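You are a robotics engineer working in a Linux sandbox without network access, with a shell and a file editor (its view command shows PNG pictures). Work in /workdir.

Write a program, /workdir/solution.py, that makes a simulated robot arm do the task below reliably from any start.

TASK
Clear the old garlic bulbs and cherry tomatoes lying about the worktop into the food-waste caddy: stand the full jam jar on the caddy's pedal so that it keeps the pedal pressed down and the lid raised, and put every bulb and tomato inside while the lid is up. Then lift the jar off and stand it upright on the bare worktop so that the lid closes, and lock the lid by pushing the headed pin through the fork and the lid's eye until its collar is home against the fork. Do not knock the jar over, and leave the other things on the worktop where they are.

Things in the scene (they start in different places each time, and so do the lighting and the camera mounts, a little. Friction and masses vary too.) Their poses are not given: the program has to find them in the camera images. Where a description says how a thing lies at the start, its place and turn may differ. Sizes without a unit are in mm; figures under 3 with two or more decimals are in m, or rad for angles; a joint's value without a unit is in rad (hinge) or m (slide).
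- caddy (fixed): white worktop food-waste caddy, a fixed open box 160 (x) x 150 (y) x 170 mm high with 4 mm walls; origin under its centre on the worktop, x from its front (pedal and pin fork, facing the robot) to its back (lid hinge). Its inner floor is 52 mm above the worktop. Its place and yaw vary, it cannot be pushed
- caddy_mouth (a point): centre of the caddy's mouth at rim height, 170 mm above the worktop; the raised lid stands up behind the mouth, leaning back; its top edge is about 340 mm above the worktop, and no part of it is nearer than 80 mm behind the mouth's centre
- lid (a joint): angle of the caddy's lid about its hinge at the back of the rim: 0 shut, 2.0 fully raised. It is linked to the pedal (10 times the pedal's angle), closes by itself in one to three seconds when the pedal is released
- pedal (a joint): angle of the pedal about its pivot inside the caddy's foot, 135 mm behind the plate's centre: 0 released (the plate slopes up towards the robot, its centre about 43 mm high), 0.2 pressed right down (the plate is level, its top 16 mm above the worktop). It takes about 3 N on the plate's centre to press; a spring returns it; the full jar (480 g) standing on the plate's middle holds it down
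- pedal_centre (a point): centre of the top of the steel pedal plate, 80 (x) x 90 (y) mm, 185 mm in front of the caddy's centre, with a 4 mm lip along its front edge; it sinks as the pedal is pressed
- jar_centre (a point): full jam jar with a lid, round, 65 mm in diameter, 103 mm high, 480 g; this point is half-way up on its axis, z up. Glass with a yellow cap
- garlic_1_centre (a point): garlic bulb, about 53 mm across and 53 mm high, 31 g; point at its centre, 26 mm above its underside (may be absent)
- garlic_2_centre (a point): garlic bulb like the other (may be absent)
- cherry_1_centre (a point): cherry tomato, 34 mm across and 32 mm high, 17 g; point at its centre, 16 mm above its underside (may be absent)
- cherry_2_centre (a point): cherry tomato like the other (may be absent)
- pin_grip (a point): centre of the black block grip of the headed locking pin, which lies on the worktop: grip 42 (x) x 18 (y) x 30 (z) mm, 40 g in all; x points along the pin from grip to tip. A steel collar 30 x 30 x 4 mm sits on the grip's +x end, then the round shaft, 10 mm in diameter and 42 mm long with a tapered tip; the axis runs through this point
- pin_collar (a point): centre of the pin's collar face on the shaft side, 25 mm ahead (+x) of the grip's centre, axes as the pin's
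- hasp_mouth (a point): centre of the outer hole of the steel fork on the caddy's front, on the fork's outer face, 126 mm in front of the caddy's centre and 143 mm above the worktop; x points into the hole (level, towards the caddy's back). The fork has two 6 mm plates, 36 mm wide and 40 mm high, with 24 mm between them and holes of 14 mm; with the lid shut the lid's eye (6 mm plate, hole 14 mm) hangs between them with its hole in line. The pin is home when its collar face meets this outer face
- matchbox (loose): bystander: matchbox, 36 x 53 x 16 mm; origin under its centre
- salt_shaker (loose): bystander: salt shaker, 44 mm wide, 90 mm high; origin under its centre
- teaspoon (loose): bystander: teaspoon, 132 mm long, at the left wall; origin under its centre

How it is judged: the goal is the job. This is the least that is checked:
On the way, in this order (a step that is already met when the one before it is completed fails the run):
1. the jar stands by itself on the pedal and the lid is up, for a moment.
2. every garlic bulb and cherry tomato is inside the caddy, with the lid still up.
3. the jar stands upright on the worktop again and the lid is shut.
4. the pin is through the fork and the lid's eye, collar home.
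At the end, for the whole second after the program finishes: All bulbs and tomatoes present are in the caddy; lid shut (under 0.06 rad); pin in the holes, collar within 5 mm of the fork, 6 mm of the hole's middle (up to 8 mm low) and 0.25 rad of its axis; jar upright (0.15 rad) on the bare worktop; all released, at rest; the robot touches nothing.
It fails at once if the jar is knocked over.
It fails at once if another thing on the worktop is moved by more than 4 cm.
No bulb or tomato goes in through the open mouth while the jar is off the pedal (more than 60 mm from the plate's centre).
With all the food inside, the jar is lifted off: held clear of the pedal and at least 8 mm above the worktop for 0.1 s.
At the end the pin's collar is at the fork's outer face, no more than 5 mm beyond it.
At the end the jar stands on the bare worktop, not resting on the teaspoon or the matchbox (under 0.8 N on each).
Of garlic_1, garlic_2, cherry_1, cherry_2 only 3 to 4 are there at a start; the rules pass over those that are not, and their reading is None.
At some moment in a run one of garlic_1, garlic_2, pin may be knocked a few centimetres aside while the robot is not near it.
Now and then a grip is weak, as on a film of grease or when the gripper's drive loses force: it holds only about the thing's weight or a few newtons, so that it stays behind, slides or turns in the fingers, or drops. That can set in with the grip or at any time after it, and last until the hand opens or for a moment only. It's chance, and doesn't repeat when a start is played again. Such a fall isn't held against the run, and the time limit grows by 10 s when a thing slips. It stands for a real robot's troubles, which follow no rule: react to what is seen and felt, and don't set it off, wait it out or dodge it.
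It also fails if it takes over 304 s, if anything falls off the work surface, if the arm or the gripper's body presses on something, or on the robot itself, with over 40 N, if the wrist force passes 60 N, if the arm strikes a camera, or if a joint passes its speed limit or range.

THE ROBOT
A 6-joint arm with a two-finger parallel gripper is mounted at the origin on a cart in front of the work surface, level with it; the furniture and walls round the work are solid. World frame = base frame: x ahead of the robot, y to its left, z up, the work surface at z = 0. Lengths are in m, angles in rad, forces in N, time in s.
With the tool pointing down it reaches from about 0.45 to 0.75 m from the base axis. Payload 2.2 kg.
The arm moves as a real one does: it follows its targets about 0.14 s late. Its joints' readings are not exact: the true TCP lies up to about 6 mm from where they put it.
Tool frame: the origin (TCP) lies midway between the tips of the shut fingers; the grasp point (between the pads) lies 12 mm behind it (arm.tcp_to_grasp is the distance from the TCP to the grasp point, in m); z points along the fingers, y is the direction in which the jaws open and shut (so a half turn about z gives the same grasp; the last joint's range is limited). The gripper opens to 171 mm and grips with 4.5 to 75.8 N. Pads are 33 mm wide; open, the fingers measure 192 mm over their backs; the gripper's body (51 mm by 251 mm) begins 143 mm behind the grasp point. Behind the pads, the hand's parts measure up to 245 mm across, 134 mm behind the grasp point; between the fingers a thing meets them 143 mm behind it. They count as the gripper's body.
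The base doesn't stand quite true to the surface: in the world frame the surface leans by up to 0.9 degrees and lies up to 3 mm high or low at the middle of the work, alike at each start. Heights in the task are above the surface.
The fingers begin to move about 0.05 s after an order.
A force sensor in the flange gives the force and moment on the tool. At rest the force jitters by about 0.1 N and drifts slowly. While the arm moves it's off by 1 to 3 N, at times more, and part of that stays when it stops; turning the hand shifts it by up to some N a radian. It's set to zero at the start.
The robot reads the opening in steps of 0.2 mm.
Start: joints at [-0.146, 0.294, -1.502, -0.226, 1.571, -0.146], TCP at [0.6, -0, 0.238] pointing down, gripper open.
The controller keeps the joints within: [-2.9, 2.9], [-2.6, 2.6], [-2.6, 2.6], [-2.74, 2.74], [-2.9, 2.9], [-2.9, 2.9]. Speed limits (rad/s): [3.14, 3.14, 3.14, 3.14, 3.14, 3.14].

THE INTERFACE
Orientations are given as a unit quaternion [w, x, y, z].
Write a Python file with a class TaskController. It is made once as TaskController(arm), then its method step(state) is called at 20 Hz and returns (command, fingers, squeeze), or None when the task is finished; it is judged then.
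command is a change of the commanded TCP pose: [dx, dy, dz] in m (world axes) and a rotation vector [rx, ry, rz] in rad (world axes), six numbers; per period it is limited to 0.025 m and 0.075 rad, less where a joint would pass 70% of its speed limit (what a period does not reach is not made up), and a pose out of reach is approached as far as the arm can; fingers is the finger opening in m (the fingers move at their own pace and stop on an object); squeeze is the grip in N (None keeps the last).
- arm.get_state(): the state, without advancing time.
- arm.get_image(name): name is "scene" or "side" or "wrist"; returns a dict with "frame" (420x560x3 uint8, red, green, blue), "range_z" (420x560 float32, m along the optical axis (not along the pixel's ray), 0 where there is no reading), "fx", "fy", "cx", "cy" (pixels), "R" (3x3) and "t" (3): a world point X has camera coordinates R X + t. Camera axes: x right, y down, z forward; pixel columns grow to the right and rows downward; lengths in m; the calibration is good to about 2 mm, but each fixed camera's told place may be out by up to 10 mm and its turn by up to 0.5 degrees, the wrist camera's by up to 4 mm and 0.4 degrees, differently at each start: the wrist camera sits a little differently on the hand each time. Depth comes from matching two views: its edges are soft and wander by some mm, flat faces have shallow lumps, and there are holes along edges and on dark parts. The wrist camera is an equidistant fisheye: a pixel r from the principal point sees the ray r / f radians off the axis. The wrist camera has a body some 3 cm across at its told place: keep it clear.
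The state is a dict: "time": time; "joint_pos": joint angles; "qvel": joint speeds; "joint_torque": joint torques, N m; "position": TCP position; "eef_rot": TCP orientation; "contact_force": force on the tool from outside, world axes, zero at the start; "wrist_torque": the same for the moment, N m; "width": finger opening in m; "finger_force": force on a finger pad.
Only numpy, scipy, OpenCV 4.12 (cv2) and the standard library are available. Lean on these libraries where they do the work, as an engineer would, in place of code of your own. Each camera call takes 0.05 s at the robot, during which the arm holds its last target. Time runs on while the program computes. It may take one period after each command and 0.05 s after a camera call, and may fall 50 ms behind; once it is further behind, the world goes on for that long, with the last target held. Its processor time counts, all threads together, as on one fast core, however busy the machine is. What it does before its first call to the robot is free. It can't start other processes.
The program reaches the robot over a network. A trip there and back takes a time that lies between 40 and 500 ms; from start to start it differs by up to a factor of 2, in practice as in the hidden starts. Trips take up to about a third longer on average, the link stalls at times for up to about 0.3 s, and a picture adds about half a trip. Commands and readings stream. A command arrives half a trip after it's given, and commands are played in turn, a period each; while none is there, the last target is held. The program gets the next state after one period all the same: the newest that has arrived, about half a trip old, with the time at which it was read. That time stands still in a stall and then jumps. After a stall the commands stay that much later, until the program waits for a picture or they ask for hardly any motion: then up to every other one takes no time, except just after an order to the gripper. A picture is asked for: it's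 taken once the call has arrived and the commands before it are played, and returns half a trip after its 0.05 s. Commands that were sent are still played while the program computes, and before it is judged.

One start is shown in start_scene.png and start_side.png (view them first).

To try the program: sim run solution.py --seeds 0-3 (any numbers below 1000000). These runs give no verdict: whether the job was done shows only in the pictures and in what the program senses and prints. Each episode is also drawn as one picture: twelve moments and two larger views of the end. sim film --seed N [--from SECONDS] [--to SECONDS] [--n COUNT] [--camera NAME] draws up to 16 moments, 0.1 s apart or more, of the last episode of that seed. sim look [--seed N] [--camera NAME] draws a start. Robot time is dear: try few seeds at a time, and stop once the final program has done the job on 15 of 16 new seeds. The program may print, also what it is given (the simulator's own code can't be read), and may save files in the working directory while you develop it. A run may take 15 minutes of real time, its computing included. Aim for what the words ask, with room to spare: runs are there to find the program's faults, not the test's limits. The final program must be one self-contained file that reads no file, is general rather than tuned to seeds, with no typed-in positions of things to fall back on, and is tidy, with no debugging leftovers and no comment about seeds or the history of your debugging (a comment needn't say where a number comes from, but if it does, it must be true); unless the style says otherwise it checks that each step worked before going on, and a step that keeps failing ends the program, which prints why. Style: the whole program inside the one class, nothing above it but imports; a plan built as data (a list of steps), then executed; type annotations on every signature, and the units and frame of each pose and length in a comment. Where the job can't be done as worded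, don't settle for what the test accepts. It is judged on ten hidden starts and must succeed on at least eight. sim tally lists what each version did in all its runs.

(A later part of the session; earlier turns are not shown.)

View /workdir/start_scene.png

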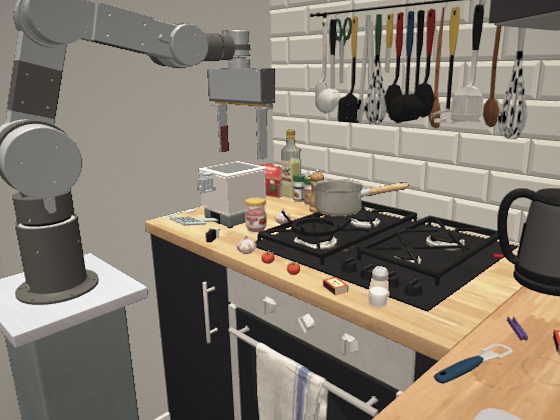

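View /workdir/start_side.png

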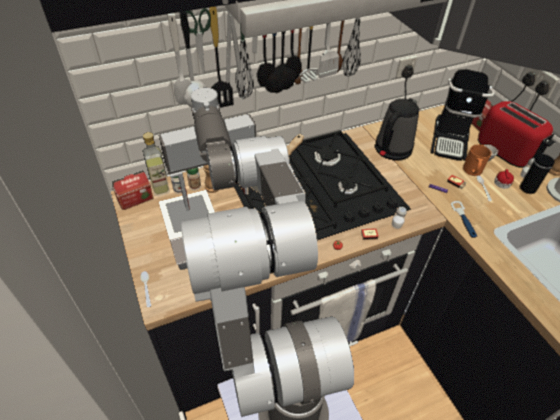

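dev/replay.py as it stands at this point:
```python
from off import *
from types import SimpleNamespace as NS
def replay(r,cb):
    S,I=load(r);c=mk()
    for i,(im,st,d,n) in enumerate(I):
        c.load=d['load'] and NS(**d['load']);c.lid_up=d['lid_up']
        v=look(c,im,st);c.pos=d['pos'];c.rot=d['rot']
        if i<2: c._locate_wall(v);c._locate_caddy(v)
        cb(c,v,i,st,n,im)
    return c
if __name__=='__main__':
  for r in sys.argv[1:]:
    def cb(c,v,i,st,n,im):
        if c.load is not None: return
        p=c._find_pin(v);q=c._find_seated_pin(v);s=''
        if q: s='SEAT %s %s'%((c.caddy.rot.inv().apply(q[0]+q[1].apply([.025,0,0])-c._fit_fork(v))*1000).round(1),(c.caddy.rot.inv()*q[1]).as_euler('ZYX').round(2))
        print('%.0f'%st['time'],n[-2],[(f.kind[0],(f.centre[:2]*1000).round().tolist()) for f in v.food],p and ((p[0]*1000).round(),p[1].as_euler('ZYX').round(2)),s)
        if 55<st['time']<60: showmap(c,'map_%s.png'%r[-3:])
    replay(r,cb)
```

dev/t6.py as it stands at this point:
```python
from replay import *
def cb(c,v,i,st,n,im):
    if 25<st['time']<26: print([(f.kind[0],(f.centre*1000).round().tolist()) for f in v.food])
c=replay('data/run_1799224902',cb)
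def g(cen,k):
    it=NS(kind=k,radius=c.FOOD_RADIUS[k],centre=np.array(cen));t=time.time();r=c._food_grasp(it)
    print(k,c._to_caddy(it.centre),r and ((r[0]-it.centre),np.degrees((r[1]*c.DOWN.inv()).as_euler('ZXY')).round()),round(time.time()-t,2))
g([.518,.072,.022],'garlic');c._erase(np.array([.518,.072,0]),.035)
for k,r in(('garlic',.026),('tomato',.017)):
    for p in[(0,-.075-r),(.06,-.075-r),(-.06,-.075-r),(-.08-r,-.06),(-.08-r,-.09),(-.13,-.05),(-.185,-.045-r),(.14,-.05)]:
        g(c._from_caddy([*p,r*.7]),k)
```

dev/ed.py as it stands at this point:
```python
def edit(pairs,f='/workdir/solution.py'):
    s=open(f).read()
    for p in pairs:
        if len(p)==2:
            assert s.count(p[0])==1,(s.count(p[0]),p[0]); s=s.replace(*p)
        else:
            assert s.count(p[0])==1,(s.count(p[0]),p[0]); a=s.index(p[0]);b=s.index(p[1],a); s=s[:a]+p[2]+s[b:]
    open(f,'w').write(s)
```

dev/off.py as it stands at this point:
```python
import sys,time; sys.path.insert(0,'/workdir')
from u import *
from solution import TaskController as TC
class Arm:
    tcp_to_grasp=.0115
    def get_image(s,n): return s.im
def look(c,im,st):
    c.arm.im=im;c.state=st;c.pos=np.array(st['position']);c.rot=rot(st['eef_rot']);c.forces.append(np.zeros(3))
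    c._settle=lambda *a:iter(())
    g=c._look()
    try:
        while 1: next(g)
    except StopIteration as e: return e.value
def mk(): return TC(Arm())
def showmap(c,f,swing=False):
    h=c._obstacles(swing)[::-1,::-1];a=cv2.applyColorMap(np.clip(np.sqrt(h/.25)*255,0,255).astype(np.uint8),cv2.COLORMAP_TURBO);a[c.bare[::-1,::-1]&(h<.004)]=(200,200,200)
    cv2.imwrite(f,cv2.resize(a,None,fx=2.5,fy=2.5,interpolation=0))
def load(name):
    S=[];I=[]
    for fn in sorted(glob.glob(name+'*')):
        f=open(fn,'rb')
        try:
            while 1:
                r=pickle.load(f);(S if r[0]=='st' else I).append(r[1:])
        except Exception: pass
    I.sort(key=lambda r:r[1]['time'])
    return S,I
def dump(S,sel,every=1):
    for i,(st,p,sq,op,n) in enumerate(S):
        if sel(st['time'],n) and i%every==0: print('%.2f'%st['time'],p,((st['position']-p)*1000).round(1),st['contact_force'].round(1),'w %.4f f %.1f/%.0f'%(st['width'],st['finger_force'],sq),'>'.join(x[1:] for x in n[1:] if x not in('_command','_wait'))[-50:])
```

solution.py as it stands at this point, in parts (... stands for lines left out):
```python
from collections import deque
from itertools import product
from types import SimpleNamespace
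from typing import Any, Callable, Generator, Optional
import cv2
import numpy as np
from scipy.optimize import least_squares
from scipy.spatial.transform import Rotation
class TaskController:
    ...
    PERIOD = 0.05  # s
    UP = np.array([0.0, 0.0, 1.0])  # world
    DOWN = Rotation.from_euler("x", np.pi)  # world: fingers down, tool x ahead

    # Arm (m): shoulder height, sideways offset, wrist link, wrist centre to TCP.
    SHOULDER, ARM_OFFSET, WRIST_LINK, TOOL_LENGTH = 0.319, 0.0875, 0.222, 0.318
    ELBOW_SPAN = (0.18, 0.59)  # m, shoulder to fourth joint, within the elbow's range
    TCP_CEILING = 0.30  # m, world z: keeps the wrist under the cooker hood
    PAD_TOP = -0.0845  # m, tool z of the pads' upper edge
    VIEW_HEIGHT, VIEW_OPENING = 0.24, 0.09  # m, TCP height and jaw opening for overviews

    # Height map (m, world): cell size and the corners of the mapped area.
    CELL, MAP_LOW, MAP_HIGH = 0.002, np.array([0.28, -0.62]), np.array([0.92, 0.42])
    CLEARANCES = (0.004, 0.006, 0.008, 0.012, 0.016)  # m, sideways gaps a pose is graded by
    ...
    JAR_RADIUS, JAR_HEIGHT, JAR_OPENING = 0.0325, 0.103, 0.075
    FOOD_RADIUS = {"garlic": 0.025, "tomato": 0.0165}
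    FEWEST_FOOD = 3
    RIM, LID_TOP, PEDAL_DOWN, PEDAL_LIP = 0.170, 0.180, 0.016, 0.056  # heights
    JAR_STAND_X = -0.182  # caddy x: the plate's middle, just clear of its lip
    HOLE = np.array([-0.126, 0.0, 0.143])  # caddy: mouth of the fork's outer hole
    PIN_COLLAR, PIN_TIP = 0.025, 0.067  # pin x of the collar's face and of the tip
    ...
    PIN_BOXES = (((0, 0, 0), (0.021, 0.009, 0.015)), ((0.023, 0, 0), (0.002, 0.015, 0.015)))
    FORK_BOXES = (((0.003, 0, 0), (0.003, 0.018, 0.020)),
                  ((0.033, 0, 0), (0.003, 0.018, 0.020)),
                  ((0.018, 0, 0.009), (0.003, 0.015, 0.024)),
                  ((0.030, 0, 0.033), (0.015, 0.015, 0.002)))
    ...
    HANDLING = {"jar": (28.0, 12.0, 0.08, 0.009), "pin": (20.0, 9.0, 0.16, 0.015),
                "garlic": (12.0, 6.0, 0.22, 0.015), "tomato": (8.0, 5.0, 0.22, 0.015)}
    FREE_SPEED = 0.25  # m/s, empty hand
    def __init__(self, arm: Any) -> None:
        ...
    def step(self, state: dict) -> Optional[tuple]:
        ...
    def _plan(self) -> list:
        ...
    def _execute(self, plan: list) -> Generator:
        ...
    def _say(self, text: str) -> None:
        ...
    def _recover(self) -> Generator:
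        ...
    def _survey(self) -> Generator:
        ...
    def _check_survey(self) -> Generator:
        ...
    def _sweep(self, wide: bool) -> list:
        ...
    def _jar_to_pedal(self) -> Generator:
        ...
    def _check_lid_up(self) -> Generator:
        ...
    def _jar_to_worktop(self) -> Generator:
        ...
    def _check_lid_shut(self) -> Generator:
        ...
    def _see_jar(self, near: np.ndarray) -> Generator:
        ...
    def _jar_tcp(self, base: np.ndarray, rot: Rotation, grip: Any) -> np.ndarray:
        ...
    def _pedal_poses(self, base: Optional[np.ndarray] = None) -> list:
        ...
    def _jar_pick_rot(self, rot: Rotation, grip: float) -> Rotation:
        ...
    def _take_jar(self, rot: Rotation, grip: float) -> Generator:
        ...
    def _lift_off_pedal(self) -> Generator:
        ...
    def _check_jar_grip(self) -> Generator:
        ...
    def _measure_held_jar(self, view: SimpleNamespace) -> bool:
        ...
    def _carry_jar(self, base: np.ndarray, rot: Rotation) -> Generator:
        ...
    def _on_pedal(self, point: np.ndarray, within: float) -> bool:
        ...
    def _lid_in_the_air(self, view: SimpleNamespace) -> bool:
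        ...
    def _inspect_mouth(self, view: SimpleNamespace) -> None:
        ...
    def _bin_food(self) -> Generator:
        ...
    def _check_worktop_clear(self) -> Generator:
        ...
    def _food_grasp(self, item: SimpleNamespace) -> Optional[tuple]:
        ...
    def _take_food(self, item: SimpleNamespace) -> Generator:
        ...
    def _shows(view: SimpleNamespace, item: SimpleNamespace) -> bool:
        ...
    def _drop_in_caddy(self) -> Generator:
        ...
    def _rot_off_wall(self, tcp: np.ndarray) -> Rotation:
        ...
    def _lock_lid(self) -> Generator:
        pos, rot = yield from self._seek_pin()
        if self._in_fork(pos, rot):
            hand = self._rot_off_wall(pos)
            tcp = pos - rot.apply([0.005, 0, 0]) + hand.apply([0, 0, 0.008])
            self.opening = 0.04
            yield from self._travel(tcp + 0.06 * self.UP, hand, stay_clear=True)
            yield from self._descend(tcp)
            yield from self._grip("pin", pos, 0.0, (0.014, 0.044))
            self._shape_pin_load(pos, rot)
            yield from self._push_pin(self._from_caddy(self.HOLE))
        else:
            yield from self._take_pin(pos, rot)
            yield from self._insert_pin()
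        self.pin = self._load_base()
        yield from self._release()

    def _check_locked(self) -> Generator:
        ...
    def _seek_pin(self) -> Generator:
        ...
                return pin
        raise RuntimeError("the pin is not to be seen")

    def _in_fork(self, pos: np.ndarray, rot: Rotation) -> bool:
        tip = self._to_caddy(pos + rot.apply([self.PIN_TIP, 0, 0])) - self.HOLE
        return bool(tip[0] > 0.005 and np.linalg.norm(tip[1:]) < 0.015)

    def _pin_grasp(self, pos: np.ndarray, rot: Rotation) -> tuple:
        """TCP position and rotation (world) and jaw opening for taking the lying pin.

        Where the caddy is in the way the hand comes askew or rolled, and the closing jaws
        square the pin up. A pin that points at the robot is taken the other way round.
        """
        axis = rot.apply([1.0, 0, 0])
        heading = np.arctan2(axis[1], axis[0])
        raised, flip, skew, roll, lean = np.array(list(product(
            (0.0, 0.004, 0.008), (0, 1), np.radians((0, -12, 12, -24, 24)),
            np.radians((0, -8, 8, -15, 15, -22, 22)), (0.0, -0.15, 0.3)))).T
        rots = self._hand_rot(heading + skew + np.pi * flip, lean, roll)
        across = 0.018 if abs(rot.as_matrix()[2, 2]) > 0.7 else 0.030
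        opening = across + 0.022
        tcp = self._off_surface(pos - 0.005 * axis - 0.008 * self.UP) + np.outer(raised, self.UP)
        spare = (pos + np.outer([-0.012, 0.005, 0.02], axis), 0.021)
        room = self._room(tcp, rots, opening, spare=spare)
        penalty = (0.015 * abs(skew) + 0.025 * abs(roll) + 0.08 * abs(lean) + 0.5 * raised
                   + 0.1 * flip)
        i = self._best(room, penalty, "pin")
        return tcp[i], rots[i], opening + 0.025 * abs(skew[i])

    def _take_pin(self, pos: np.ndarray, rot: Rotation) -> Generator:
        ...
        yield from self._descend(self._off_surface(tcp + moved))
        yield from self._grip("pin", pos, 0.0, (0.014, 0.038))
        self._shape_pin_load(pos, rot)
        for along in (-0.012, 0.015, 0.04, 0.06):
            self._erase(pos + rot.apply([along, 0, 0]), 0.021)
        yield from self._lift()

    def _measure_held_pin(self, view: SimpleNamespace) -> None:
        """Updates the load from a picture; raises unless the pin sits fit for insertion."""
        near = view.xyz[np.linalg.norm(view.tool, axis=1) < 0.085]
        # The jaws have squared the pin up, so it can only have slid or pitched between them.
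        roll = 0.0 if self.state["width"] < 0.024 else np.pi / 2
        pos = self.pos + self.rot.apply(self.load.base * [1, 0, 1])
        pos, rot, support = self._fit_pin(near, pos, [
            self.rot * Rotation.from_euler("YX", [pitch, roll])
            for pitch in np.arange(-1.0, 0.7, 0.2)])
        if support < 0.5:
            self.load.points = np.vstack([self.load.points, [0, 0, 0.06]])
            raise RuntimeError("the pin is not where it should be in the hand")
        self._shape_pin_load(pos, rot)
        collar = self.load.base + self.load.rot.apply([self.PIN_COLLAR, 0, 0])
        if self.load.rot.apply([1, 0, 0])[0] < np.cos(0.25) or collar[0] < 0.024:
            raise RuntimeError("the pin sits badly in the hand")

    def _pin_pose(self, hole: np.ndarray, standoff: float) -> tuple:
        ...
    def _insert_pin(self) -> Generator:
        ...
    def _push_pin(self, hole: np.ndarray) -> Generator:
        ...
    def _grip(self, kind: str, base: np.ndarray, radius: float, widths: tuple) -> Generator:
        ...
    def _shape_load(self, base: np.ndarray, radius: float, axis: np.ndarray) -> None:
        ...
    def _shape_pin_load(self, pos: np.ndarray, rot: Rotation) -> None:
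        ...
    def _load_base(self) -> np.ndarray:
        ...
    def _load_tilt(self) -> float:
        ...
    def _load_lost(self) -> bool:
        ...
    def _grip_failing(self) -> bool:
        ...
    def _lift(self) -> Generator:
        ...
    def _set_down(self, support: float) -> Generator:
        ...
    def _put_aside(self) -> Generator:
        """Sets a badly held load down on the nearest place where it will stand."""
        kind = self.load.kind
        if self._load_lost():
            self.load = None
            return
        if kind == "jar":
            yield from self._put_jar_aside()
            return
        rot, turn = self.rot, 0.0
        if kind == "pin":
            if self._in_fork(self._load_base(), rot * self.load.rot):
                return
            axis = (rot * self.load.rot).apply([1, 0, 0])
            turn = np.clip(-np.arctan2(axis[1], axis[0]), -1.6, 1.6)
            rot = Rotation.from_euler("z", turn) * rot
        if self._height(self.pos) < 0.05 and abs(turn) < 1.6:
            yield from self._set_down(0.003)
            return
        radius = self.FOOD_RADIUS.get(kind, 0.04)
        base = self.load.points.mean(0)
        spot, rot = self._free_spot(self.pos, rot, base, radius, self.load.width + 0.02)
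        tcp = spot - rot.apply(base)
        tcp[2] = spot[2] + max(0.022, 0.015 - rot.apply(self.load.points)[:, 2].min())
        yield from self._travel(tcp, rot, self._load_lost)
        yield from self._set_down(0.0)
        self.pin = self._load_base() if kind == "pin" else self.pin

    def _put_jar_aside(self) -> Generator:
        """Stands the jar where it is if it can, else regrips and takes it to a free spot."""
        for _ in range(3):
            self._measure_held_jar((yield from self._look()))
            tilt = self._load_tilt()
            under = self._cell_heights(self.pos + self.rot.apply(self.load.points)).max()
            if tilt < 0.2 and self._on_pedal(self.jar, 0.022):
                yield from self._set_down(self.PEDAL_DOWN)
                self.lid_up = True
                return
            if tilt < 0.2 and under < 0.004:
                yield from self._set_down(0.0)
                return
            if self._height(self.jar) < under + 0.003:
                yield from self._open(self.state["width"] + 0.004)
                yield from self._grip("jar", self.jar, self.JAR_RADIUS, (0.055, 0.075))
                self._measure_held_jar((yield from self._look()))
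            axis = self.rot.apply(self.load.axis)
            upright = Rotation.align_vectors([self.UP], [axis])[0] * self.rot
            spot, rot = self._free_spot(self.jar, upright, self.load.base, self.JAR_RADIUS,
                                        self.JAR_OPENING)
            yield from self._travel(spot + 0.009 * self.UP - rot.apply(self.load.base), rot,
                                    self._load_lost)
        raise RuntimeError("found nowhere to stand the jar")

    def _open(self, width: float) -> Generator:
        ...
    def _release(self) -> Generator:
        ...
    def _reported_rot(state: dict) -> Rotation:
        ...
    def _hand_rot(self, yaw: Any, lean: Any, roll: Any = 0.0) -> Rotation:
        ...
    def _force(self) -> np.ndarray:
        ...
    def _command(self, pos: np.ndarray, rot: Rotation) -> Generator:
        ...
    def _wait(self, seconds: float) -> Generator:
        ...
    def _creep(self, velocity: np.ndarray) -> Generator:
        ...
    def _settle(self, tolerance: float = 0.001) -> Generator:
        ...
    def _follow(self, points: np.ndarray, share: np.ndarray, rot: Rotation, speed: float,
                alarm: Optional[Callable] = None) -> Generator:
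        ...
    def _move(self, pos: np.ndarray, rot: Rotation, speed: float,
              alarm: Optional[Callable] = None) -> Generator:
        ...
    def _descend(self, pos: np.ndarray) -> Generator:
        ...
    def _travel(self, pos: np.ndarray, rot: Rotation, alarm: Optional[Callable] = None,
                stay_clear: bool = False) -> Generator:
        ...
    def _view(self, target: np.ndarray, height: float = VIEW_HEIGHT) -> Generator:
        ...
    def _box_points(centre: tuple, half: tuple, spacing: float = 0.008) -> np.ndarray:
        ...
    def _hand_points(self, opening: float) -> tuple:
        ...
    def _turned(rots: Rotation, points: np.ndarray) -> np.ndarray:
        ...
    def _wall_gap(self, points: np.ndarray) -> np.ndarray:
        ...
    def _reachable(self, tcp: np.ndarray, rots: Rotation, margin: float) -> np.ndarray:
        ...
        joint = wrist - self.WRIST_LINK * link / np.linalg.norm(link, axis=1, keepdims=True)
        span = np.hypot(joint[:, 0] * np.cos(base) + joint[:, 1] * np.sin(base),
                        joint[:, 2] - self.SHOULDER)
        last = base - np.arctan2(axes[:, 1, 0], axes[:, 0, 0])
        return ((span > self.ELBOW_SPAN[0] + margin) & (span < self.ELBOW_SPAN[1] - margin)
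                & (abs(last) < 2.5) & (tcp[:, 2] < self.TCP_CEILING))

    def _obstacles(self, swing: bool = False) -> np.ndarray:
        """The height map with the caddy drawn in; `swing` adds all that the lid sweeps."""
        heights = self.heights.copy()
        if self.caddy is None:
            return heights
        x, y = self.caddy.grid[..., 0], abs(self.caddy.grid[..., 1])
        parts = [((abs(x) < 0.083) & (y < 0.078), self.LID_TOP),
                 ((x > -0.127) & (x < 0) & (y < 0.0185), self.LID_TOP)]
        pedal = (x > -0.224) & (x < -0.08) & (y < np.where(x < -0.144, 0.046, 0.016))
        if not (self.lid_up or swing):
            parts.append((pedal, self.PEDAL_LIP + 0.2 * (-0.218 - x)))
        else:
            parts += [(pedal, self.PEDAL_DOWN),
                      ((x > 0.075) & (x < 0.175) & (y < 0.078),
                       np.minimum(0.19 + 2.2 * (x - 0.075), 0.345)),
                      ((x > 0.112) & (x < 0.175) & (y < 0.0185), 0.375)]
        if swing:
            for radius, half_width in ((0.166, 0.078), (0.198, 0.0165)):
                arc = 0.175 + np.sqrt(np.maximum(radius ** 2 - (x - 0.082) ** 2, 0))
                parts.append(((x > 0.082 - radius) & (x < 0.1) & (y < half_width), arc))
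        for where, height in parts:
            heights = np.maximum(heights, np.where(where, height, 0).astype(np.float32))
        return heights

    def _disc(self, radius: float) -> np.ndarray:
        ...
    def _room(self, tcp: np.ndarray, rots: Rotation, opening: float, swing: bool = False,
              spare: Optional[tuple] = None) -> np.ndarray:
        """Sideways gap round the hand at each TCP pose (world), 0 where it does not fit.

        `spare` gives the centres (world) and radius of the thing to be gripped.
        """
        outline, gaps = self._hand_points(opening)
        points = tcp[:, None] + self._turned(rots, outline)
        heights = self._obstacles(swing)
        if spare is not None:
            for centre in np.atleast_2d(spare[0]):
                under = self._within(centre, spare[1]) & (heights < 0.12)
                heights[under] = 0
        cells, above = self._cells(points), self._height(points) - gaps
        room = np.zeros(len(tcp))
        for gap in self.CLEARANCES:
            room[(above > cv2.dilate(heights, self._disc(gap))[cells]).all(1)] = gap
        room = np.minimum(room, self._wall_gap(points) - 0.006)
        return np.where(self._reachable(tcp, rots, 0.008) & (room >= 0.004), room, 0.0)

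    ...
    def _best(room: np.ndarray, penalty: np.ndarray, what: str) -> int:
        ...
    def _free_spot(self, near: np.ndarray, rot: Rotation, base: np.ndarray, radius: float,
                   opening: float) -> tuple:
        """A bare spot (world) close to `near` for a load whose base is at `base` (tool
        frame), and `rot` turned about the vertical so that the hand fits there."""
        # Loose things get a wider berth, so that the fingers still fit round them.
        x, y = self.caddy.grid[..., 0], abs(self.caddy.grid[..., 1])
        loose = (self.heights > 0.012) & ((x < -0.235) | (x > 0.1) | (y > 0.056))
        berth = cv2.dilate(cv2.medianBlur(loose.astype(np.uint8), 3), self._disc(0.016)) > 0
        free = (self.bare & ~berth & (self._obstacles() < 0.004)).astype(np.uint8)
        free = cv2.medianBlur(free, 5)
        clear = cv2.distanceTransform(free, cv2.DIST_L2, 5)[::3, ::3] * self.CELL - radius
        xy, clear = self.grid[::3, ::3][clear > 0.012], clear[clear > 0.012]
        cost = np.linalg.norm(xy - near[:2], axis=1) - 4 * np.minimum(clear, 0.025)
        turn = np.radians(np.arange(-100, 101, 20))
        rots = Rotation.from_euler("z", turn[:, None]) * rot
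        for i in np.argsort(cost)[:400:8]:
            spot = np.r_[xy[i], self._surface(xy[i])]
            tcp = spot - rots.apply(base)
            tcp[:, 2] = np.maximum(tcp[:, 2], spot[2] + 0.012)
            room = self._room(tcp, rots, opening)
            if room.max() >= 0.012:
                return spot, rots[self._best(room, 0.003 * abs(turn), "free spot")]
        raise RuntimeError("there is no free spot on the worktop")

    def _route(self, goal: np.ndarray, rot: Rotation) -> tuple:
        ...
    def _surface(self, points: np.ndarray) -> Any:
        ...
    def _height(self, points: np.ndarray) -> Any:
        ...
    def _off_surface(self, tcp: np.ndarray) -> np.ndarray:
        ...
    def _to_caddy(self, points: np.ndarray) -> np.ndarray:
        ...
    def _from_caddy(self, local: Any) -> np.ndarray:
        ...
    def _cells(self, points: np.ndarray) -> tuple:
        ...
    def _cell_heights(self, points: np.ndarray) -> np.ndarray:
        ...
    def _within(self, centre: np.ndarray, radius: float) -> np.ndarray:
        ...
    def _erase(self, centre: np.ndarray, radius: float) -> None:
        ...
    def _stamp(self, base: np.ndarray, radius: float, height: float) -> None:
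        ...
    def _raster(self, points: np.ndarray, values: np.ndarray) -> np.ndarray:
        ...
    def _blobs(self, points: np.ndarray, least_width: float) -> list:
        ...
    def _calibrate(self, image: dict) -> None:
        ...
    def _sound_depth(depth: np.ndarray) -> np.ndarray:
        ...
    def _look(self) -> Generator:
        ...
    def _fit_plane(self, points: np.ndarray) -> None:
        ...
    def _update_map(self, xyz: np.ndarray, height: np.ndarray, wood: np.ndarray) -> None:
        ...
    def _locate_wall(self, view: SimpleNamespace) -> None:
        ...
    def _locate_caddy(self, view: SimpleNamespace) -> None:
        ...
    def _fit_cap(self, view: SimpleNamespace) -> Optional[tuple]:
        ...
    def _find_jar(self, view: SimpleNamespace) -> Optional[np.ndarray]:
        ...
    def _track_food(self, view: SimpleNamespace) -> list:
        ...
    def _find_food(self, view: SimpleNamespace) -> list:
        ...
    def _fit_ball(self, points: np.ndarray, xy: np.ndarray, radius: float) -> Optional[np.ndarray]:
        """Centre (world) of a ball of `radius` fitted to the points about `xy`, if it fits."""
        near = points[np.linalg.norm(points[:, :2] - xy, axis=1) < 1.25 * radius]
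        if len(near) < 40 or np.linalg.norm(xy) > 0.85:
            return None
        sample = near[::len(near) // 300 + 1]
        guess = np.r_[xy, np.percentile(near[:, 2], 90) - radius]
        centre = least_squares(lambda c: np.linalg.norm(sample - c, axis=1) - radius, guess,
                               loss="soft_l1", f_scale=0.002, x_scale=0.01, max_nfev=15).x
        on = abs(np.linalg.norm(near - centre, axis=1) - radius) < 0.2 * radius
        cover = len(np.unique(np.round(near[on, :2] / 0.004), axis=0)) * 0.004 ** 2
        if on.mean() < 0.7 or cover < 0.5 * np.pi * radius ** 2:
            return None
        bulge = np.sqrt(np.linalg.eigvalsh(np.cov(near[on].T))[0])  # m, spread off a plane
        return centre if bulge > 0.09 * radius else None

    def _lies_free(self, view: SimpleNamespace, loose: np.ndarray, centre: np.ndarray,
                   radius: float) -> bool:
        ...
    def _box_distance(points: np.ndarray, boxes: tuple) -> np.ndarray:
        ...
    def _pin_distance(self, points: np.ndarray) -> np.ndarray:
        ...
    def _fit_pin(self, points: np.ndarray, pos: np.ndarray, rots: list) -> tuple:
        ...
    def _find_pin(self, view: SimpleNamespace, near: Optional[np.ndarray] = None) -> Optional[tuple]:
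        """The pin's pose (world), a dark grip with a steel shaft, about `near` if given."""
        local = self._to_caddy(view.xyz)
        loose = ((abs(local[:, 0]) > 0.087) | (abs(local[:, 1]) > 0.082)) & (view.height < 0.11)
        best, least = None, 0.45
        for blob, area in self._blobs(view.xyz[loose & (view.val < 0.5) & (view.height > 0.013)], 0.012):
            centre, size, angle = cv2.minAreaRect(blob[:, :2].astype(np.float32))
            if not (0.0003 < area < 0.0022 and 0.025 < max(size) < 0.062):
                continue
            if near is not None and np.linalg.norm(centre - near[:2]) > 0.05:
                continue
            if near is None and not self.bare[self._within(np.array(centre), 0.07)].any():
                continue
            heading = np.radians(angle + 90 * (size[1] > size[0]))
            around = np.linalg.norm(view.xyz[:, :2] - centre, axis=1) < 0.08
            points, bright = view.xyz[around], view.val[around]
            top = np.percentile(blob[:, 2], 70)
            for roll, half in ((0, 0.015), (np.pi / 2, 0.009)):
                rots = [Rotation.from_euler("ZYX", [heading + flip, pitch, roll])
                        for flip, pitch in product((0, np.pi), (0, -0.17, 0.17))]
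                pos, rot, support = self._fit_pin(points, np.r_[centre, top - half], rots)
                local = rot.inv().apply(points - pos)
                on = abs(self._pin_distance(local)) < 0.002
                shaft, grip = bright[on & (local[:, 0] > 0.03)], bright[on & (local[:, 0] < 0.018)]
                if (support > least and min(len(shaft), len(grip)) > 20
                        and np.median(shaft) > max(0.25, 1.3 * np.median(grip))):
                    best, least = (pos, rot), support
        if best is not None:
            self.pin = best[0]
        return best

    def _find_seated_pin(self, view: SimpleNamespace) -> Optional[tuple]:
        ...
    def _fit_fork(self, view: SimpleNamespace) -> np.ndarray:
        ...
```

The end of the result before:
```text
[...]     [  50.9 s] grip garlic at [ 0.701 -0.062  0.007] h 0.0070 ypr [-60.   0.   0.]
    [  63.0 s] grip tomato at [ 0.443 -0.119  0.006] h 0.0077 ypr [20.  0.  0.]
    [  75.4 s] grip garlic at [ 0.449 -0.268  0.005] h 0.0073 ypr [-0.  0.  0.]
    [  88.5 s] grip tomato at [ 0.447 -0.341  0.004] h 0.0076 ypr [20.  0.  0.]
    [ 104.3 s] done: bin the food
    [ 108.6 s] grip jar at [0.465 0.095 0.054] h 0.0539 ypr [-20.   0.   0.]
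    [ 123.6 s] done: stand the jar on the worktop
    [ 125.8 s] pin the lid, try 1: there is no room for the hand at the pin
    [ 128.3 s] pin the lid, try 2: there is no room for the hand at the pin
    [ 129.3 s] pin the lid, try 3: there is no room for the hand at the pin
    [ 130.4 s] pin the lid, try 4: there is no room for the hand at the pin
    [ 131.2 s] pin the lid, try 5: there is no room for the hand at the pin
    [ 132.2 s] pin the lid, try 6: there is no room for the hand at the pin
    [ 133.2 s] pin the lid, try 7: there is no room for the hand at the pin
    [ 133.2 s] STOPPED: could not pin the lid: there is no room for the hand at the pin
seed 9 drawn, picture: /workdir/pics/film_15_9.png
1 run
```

```bash
cd /workdir; cat > dev/t6.py <<'E'
from replay import *
o=[]
def cb(c,v,i,st,n,im):
    if 148<st['time']<152: o.append(im['frame'][...,::-1]);print(st['time'],c._find_pin(v))
replay('data/run_1799225389',cb)
def cb(c,v,i,st,n,im):
    if 125<st['time']<126:
        o.append(im['frame'][...,::-1]);p=c._find_pin(v);print(p[0],p[1].as_euler('ZYX'),c._to_caddy(p[0]),c.jar);showmap(c,'a0.png');o.append(cv2.imread('a0.png')[280:700,200:760])
        pickle.dump({k:v for k,v in c.__dict__.items() if k not in("_settle",'script')},open("data/c9.pkl","wb"))
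replay('data/run_1799226052',cb)
cv2.imwrite('a.png',np.vstack([np.hstack([o[0],o[-3]]),np.hstack(o[-2:])]))
E
python3 dev/t6.py; sim film --seed 13 --from 146.7 --to 148.3 --n 12 --camera side
```

View /workdir/a.png

View /workdir/pics/film_14_13.png

```text
151.0833 None
[0.436  0.0363 0.0142] [-0.1728 -0.0071 -0.0018] [-0.2127 -0.0559  0.0148] [0.4683 0.2028 0.0001]
picture: /workdir/pics/part_1_13.png
```

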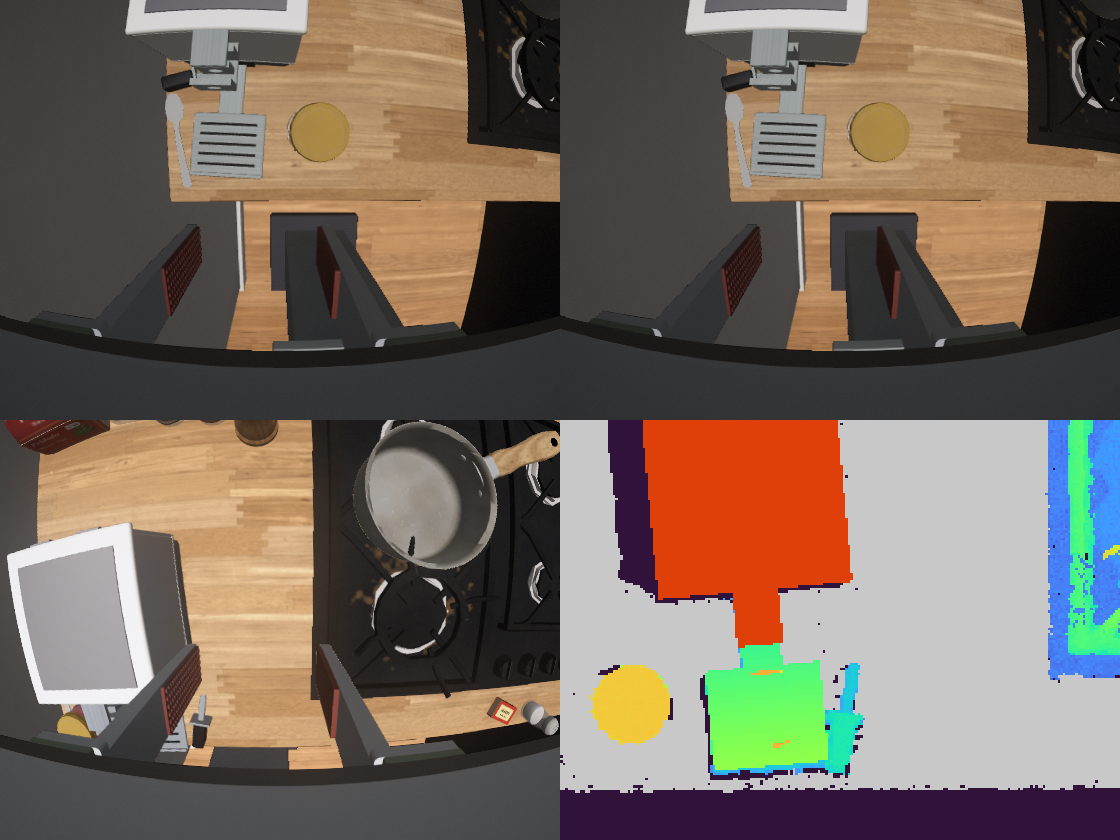

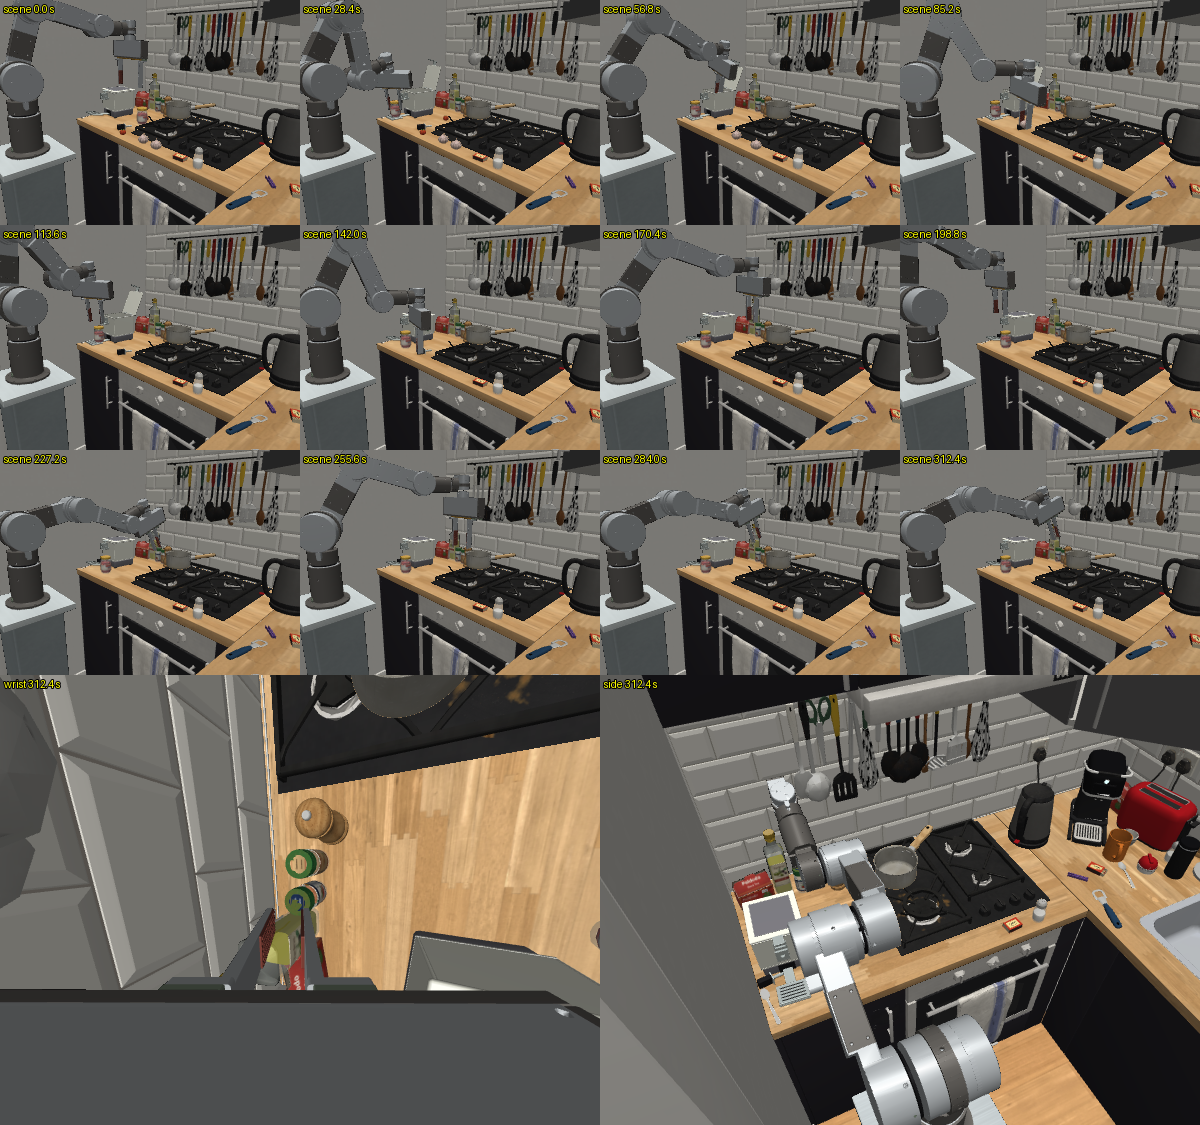

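```bash
cd /workdir/dev; python3 - <<'E'
from ed import edit
edit([
('''        heights = self._obstacles(swing)
        if spare''','        cells, above','''        heights = self._obstacles(swing, spare)
'''),
('''        """Sideways gap round the hand at each TCP pose (world), 0 where it does not fit.

        `spare` gives the centres (world) and radius of the thing to be gripped.
        """
''','''        """Sideways gap round the hand at each TCP pose (world), 0 where it does not fit."""
'''),
('    def _obstacles(','        if self.caddy is None:','''    def _obstacles(self, swing: bool = False, spare: Optional[tuple] = None) -> np.ndarray:
        """The height map with the caddy drawn in; `swing` adds all that the lid sweeps.

        `spare` leaves out the thing to be gripped, given as centres (world) and a radius.
        """
        heights = self.heights.copy()
        for centre in np.atleast_2d(spare[0]) if spare else ():
            heights[self._within(centre, spare[1])] = 0
'''),
('''            parts.append((pedal, self.PEDAL_LIP + 0.2 * (-0.218 - x)))
''','''            parts.append((pedal, np.where(x < -0.214, self.PEDAL_LIP, 0.043 - 0.2 * (x + 0.183))))
'''),
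('''        free = cv2.medianBlur(free, 5)
''','''        _, labels, stats, _ = cv2.connectedComponentsWithStats(1 - free)
        free[stats[labels, cv2.CC_STAT_AREA] < 8] = 1  # specks of noise
'''),
('''        else:
            yield from self._take_pin(pos, rot)
''','''        else:
            if self._pin_grasp(pos, rot) is None:
                yield from self._shift_pin(pos, rot)
                pos, rot = yield from self._seek_pin()
            yield from self._take_pin(pos, rot, self._pin_grasp, (0.014, 0.038))
'''),
('    def _pin_grasp(self, pos: np.ndarray, rot: Rotation) -> tuple:','    def _pin_grasp(self, pos: np.ndarray, rot: Rotation) -> Optional[tuple]:'),
('''        spare = (pos + np.outer([-0.012''','''    def _measure_held_pin''','''        room = self._room(tcp, rots, opening, spare=self._pin_patch(pos, rot))
        if not room.any():
            return None
        penalty = (0.015 * abs(skew) + 0.025 * abs(roll) + 0.08 * abs(lean) + 0.5 * raised
                   + 0.1 * flip)
        i = self._best(room, penalty, "pin")
        return tcp[i], rots[i], opening + 0.025 * abs(skew[i])

    def _pin_end_grasp(self, pos: np.ndarray, rot: Rotation) -> Optional[tuple]:
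        """Like _pin_grasp, but with one jaw behind the grip and the other on the tip."""
        axis = rot.apply([1.0, 0, 0])
        side, raised, lean, aside = np.array(list(product(
            (-0.5, 0.5), (0.0, 0.003), (0.0, -0.3, 0.3, -0.55, 0.55),
            (0.0, -0.005, 0.005, -0.01, 0.01)))).T
        rots = self._hand_rot(np.arctan2(axis[1], axis[0]) + np.pi * side, lean)
        tcp = self._off_surface(pos + 0.023 * axis + rots.apply(
            np.c_[aside, 0 * aside, 0 * aside + 0.008])) + np.outer(raised, self.UP)
        room = self._room(tcp, rots, 0.102, spare=self._pin_patch(pos, rot))
        if not room.any():
            return None
        i = self._best(room, 0.02 * abs(lean) + 1.5 * raised + 0.8 * abs(aside), "pin")
        return tcp[i], rots[i], 0.102

    def _pin_patch(self, pos: np.ndarray, rot: Rotation) -> tuple:
        """Centres (world) and radius of discs that cover the lying pin on the map."""
        along = (-0.012, 0.0, 0.012, 0.025, 0.04, 0.057)
        return pos + np.outer(along, rot.apply([1.0, 0, 0])), 0.02

    def _shift_pin(self, pos: np.ndarray, rot: Rotation) -> Generator:
        """Moves a pin that lies too close to something else out on to the open worktop."""
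        self._say("the pin is hemmed in: moving it to a free spot first")
        yield from self._take_pin(pos, rot, self._pin_end_grasp, (0.075, 0.097))
        yield from self._put_on_free_spot()
        yield from self._release()

    def _take_pin(self, pos: np.ndarray, rot: Rotation, choose: Callable,
                  widths: tuple) -> Generator:
        """Picks up the pin lying at this pose (world) with the grasp that `choose` gives."""
        for _ in range(3):
            grasp = choose(pos, rot)
            if grasp is None:
                raise RuntimeError("there is no way to grip the pin")
            tcp, hand, self.opening = grasp
            yield from self._travel(tcp + 0.07 * self.UP, hand, stay_clear=True)
            pin = self._find_pin((yield from self._look()), pos)
            if pin is None:
                pin = self._find_pin((yield from self._view(pos[:2], 0.16)), pos)
                if pin is None:
                    raise RuntimeError("the pin is not where it was seen")
                self.opening = grasp[2]
                yield from self._travel(tcp + 0.07 * self.UP, hand, stay_clear=True)
            moved = pin[0] - pos
            turned = np.linalg.norm(pin[1].apply([1, 0, 0]) - rot.apply([1, 0, 0]))
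            pos, rot = pin
            if np.linalg.norm(moved) < 0.004 and turned < 0.1:
                break
        else:
            raise RuntimeError("the pin does not lie still")
        yield from self._descend(self._off_surface(tcp + moved))
        yield from self._grip("pin", pos, 0.0, widths)
        self._shape_pin_load(pos, rot)
        centres, radius = self._pin_patch(pos, rot)
        for centre in centres:
            self._erase(centre, radius)
        yield from self._lift()

'''),
('''        if kind == "jar":
            yield from self._put_jar_aside()
            return
''','    def _put_jar_aside','''        if kind == "jar":
            yield from self._put_jar_aside()
        elif kind == "pin" and self._in_fork(self._load_base(), self.rot * self.load.rot):
            return
        elif self._height(self.pos) < 0.05 and abs(self._load_heading()) < 1.6:
            yield from self._set_down(0.003)
        else:
            yield from self._put_on_free_spot()

    def _load_heading(self) -> float:
        """Which way (about world z) a held pin points; 0 for a round load."""
        if self.load.kind != "pin":
            return 0.0
        axis = (self.rot * self.load.rot).apply([1, 0, 0])
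        return float(np.arctan2(axis[1], axis[0]))

    def _put_on_free_spot(self) -> Generator:
        """Lays the held food or pin on the open worktop, the pin turned towards the caddy."""
        rot = Rotation.from_euler("z", np.clip(-self._load_heading(), -1.6, 1.6)) * self.rot
        middle = (self.load.points.min(0) + self.load.points.max(0)) / 2
        spot, rot = self._free_spot(self.pos, rot, middle, self.FOOD_RADIUS.get(self.load.kind, 0.045),
                                    self.load.width + 0.016)
        tcp = spot - rot.apply(middle)
        tcp[2] = spot[2] + max(0.022, 0.015 - rot.apply(self.load.points)[:, 2].min())
        yield from self._travel(tcp, rot, self._load_lost)
        if not self._load_lost():
            yield from self._set_down(0.0)
        if self.load.kind == "pin":
            self.pin = self._load_base()

'''),
('''| (abs(local[:, 1]) > 0.082)) & (view.height < 0.11)
        best, least = None, 0.45''','''| (abs(local[:, 1]) > 0.082)) & (view.height < 0.085)
        loose &= np.linalg.norm(view.xyz[:, :2], axis=1) < self.REACH
        best, least = None, 0.55'''),
('np.linalg.norm(xy) > 0.85','np.linalg.norm(xy) > self.REACH'),
('''    TCP_CEILING =''','''    REACH = 0.83  # m from the base axis: nothing further out can be picked up
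    TCP_CEILING ='''),
])
E
cd ..; cat > dev/t7.py <<'E'
from off import *
from types import SimpleNamespace as NS
c=mk();c.__dict__.update(pickle.load(open('data/c9.pkl','rb')));c.heights[(c.heights>.1)&(c.grid[...,1]<.15)&(c.grid[...,0]<.52)]=0
def sh(g): return g and (np.degrees((g[1]*c.DOWN.inv()).as_euler('ZXY')).round())
p,r=np.array([.436,.0363,.0142]),Ro.from_euler('z',-.17)
print(sh(c._pin_grasp(p,r)),sh(c._pin_end_grasp(p,r)))
for q in c._pin_patch(p,r)[0]: c._erase(q,.02)
rng=np.random.default_rng(0)
for cx,cy,yaw in((.62,.075,0),(.64,.11,.1),(.68,.08,-.12),(.62,.12,-.12)):
    R=Ro.from_euler('z',yaw);c.caddy=NS(pos=np.array([cx,cy,0]),rot=R,yaw=yaw,grid=(c.grid-[cx,cy])@R.as_matrix()[:2,:2]);c.heights[c.grid[...,1]>-.11]=0
    H=c._obstacles();res={'side':0,'end':0,'none':[]}
    out=np.vstack([c._box_points(*b) for b in c.PIN_BOXES+(((.046,0,0),(.021,.005,.005)),)])
    for i in range(150):
        p=np.array([rng.uniform(.42,.63),rng.uniform(-.12,.08),.015]);h=rng.uniform(-.9,.9);r=Ro.from_euler('z',h)
        if H[c._cells(p+r.apply(out))].max()>.004: continue
        if c._pin_grasp(p,r): res['side']+=1
        elif c._pin_end_grasp(p,r): res['end']+=1
        else: res['none'].append((c._to_caddy(p)[:2].round(3).tolist(),round(h,1)))
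    print(cx,cy,yaw,res)
E
python3 dev/t7.py
cat > dev/t8.py <<'E'
from replay import *
sup=[]
def cb(c,v,i,st,n,im):
    if c.load is None and n[-2] in('_view','_take_pin'):
        p=c._find_pin(v)
        if p: 
            q=v.xyz[np.linalg.norm(v.xyz[:,:2]-p[0][:2],axis=1)<.08];p=((p[0][:2]*1000).round().tolist(),round(c._fit_pin(q,p[0],[p[1]])[2],2))
        print('%.0f'%st['time'],n[-2],p,end=' | ')
replay(sys.argv[1],cb);print()
E
for r in 1799225389 1799226052 1799224593_1849; do python3 dev/t8.py data/run_$r > /tmp/$r.txt & done; wait; cat /tmp/1799225389.txt /tmp/1799226052.txt /tmp/1799224593_1849.txt
```

```text
None [-100.    0.   17.]
0.62 0.075 0 {'side': 51, 'end': 7, 'none': [([-0.027, -0.099], -0.5), ([-0.015, -0.093], -0.3), ([-0.168, -0.077], 0.4), ([-0.164, -0.08], 0.1)]}
0.64 0.11 0.1 {'side': 77, 'end': 6, 'none': [([-0.169, -0.067], 0.1), ([-0.064, -0.106], -0.7), ([-0.149, -0.074], -0.5), ([-0.127, -0.053], -0.6), ([-0.211, -0.078], 0.4), ([-0.149, -0.073], 0.4)]}
0.68 0.08 -0.12 {'side': 90, 'end': 8, 'none': [([-0.193, -0.07], -0.9), ([-0.171, -0.07], 0.3)]}
0.62 0.12 -0.12 {'side': 100, 'end': 3, 'none': [([0.021, -0.094], -0.3), ([-0.047, -0.104], 0.1), ([-0.008, -0.099], -0.6), ([-0.072, -0.096], -0.0)]}
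3 _view ([487.0, -51.0], 0.94) | 5 _view ([487.0, -50.0], 0.97) | 8 _view ([486.0, -50.0], 0.97) | 10 _view ([486.0, -50.0], 0.97) | 12 _view ([487.0, -51.0], 0.96) | 14 _view ([487.0, -51.0], 0.96) | 33 _view ([486.0, -51.0], 0.96) | 78 _view ([487.0, -50.0], 0.97) | 94 _view ([487.0, -51.0], 0.97) | 96 _view ([487.0, -50.0], 0.96) | 98 _view ([486.0, -50.0], 0.97) | 99 _view ([487.0, -51.0], 0.97) | 101 _view ([486.0, -51.0], 0.96) | 112 _view ([487.0, -51.0], 0.98) | 134 _view ([488.0, -51.0], 0.97) | 136 _view ([486.0, -51.0], 0.98) | 139 _take_pin ([486.0, -50.0], 1.0) | 151 _view None | 154 _view None | 157 _view None | 160 _view None | 162 _view None | 163 _view None | 166 _view None | 168 _view None | 173 _take_pin None | 188 _view None | 190 _view None | 192 _view None | 195 _view None | 197 _view None | 199 _view None | 201 _view None | 203 _view None | 204 _view None | 207 _view None | 209 _view None | 212 _view None | 213 _view None | 216 _view None | 218 _view None | 223 _take_pin None | 237 _view None | 239 _view None | 242 _view None | 244 _view None | 247 _view None | 249 _view None | 252 _view None | 254 _view None | 256 _view None | 259 _view None | 262 _view None | 265 _view None | 268 _view None | 270 _view None | 272 _view None | 274 _view None | 276 _view None | 279 _view None | 284 _take_pin None | 298 _view None | 302 _take_pin None | 
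3 _view ([490.0, -12.0], 0.74) | 4 _view ([490.0, -12.0], 0.97) | 7 _view ([491.0, -10.0], 0.68) | 9 _view ([491.0, -11.0], 0.97) | 10 _view ([490.0, -12.0], 0.97) | 12 _view ([490.0, -11.0], 0.96) | 28 _view ([490.0, -11.0], 0.92) | 45 _view None | 99 _view ([436.0, 39.0], 0.79) | 101 _view ([435.0, 37.0], 0.96) | 102 _view ([436.0, 40.0], 0.71) | 104 _view ([436.0, 36.0], 0.93) | 105 _view ([439.0, 38.0], 0.77) | 123 _view ([435.0, 36.0], 0.95) | 126 _view ([436.0, 36.0], 0.97) | 128 _view ([436.0, 36.0], 0.98) | 129 _view ([436.0, 36.0], 0.99) | 130 _view ([436.0, 36.0], 0.98) | 131 _view ([436.0, 36.0], 0.98) | 132 _view ([436.0, 36.0], 0.99) | 133 _view ([436.0, 36.0], 0.98) | 
3 _view ([562.0, -67.0], 0.95) | 5 _view ([563.0, -67.0], 0.86) | 7 _view ([564.0, -66.0], 0.96) | 9 _view ([563.0, -66.0], 0.96) | 11 _view ([563.0, -67.0], 0.97) | 13 _view ([563.0, -67.0], 0.91) | 31 _view ([563.0, -67.0], 0.98) | 35 _view ([563.0, -67.0], 0.98) | 51 _view ([564.0, -66.0], 0.98) | 79 _view ([563.0, -67.0], 0.97) | 81 _view ([564.0, -66.0], 0.95) | 83 _view ([563.0, -66.0], 0.96) | 84 _view ([562.0, -67.0], 0.95) | 85 _view ([563.0, -67.0], 0.97) | 104 _view ([562.0, -67.0], 0.97) | 106 _view ([564.0, -67.0], 0.98) | 108 _take_pin ([564.0, -68.0], 1.0) | 127 _view None |
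```

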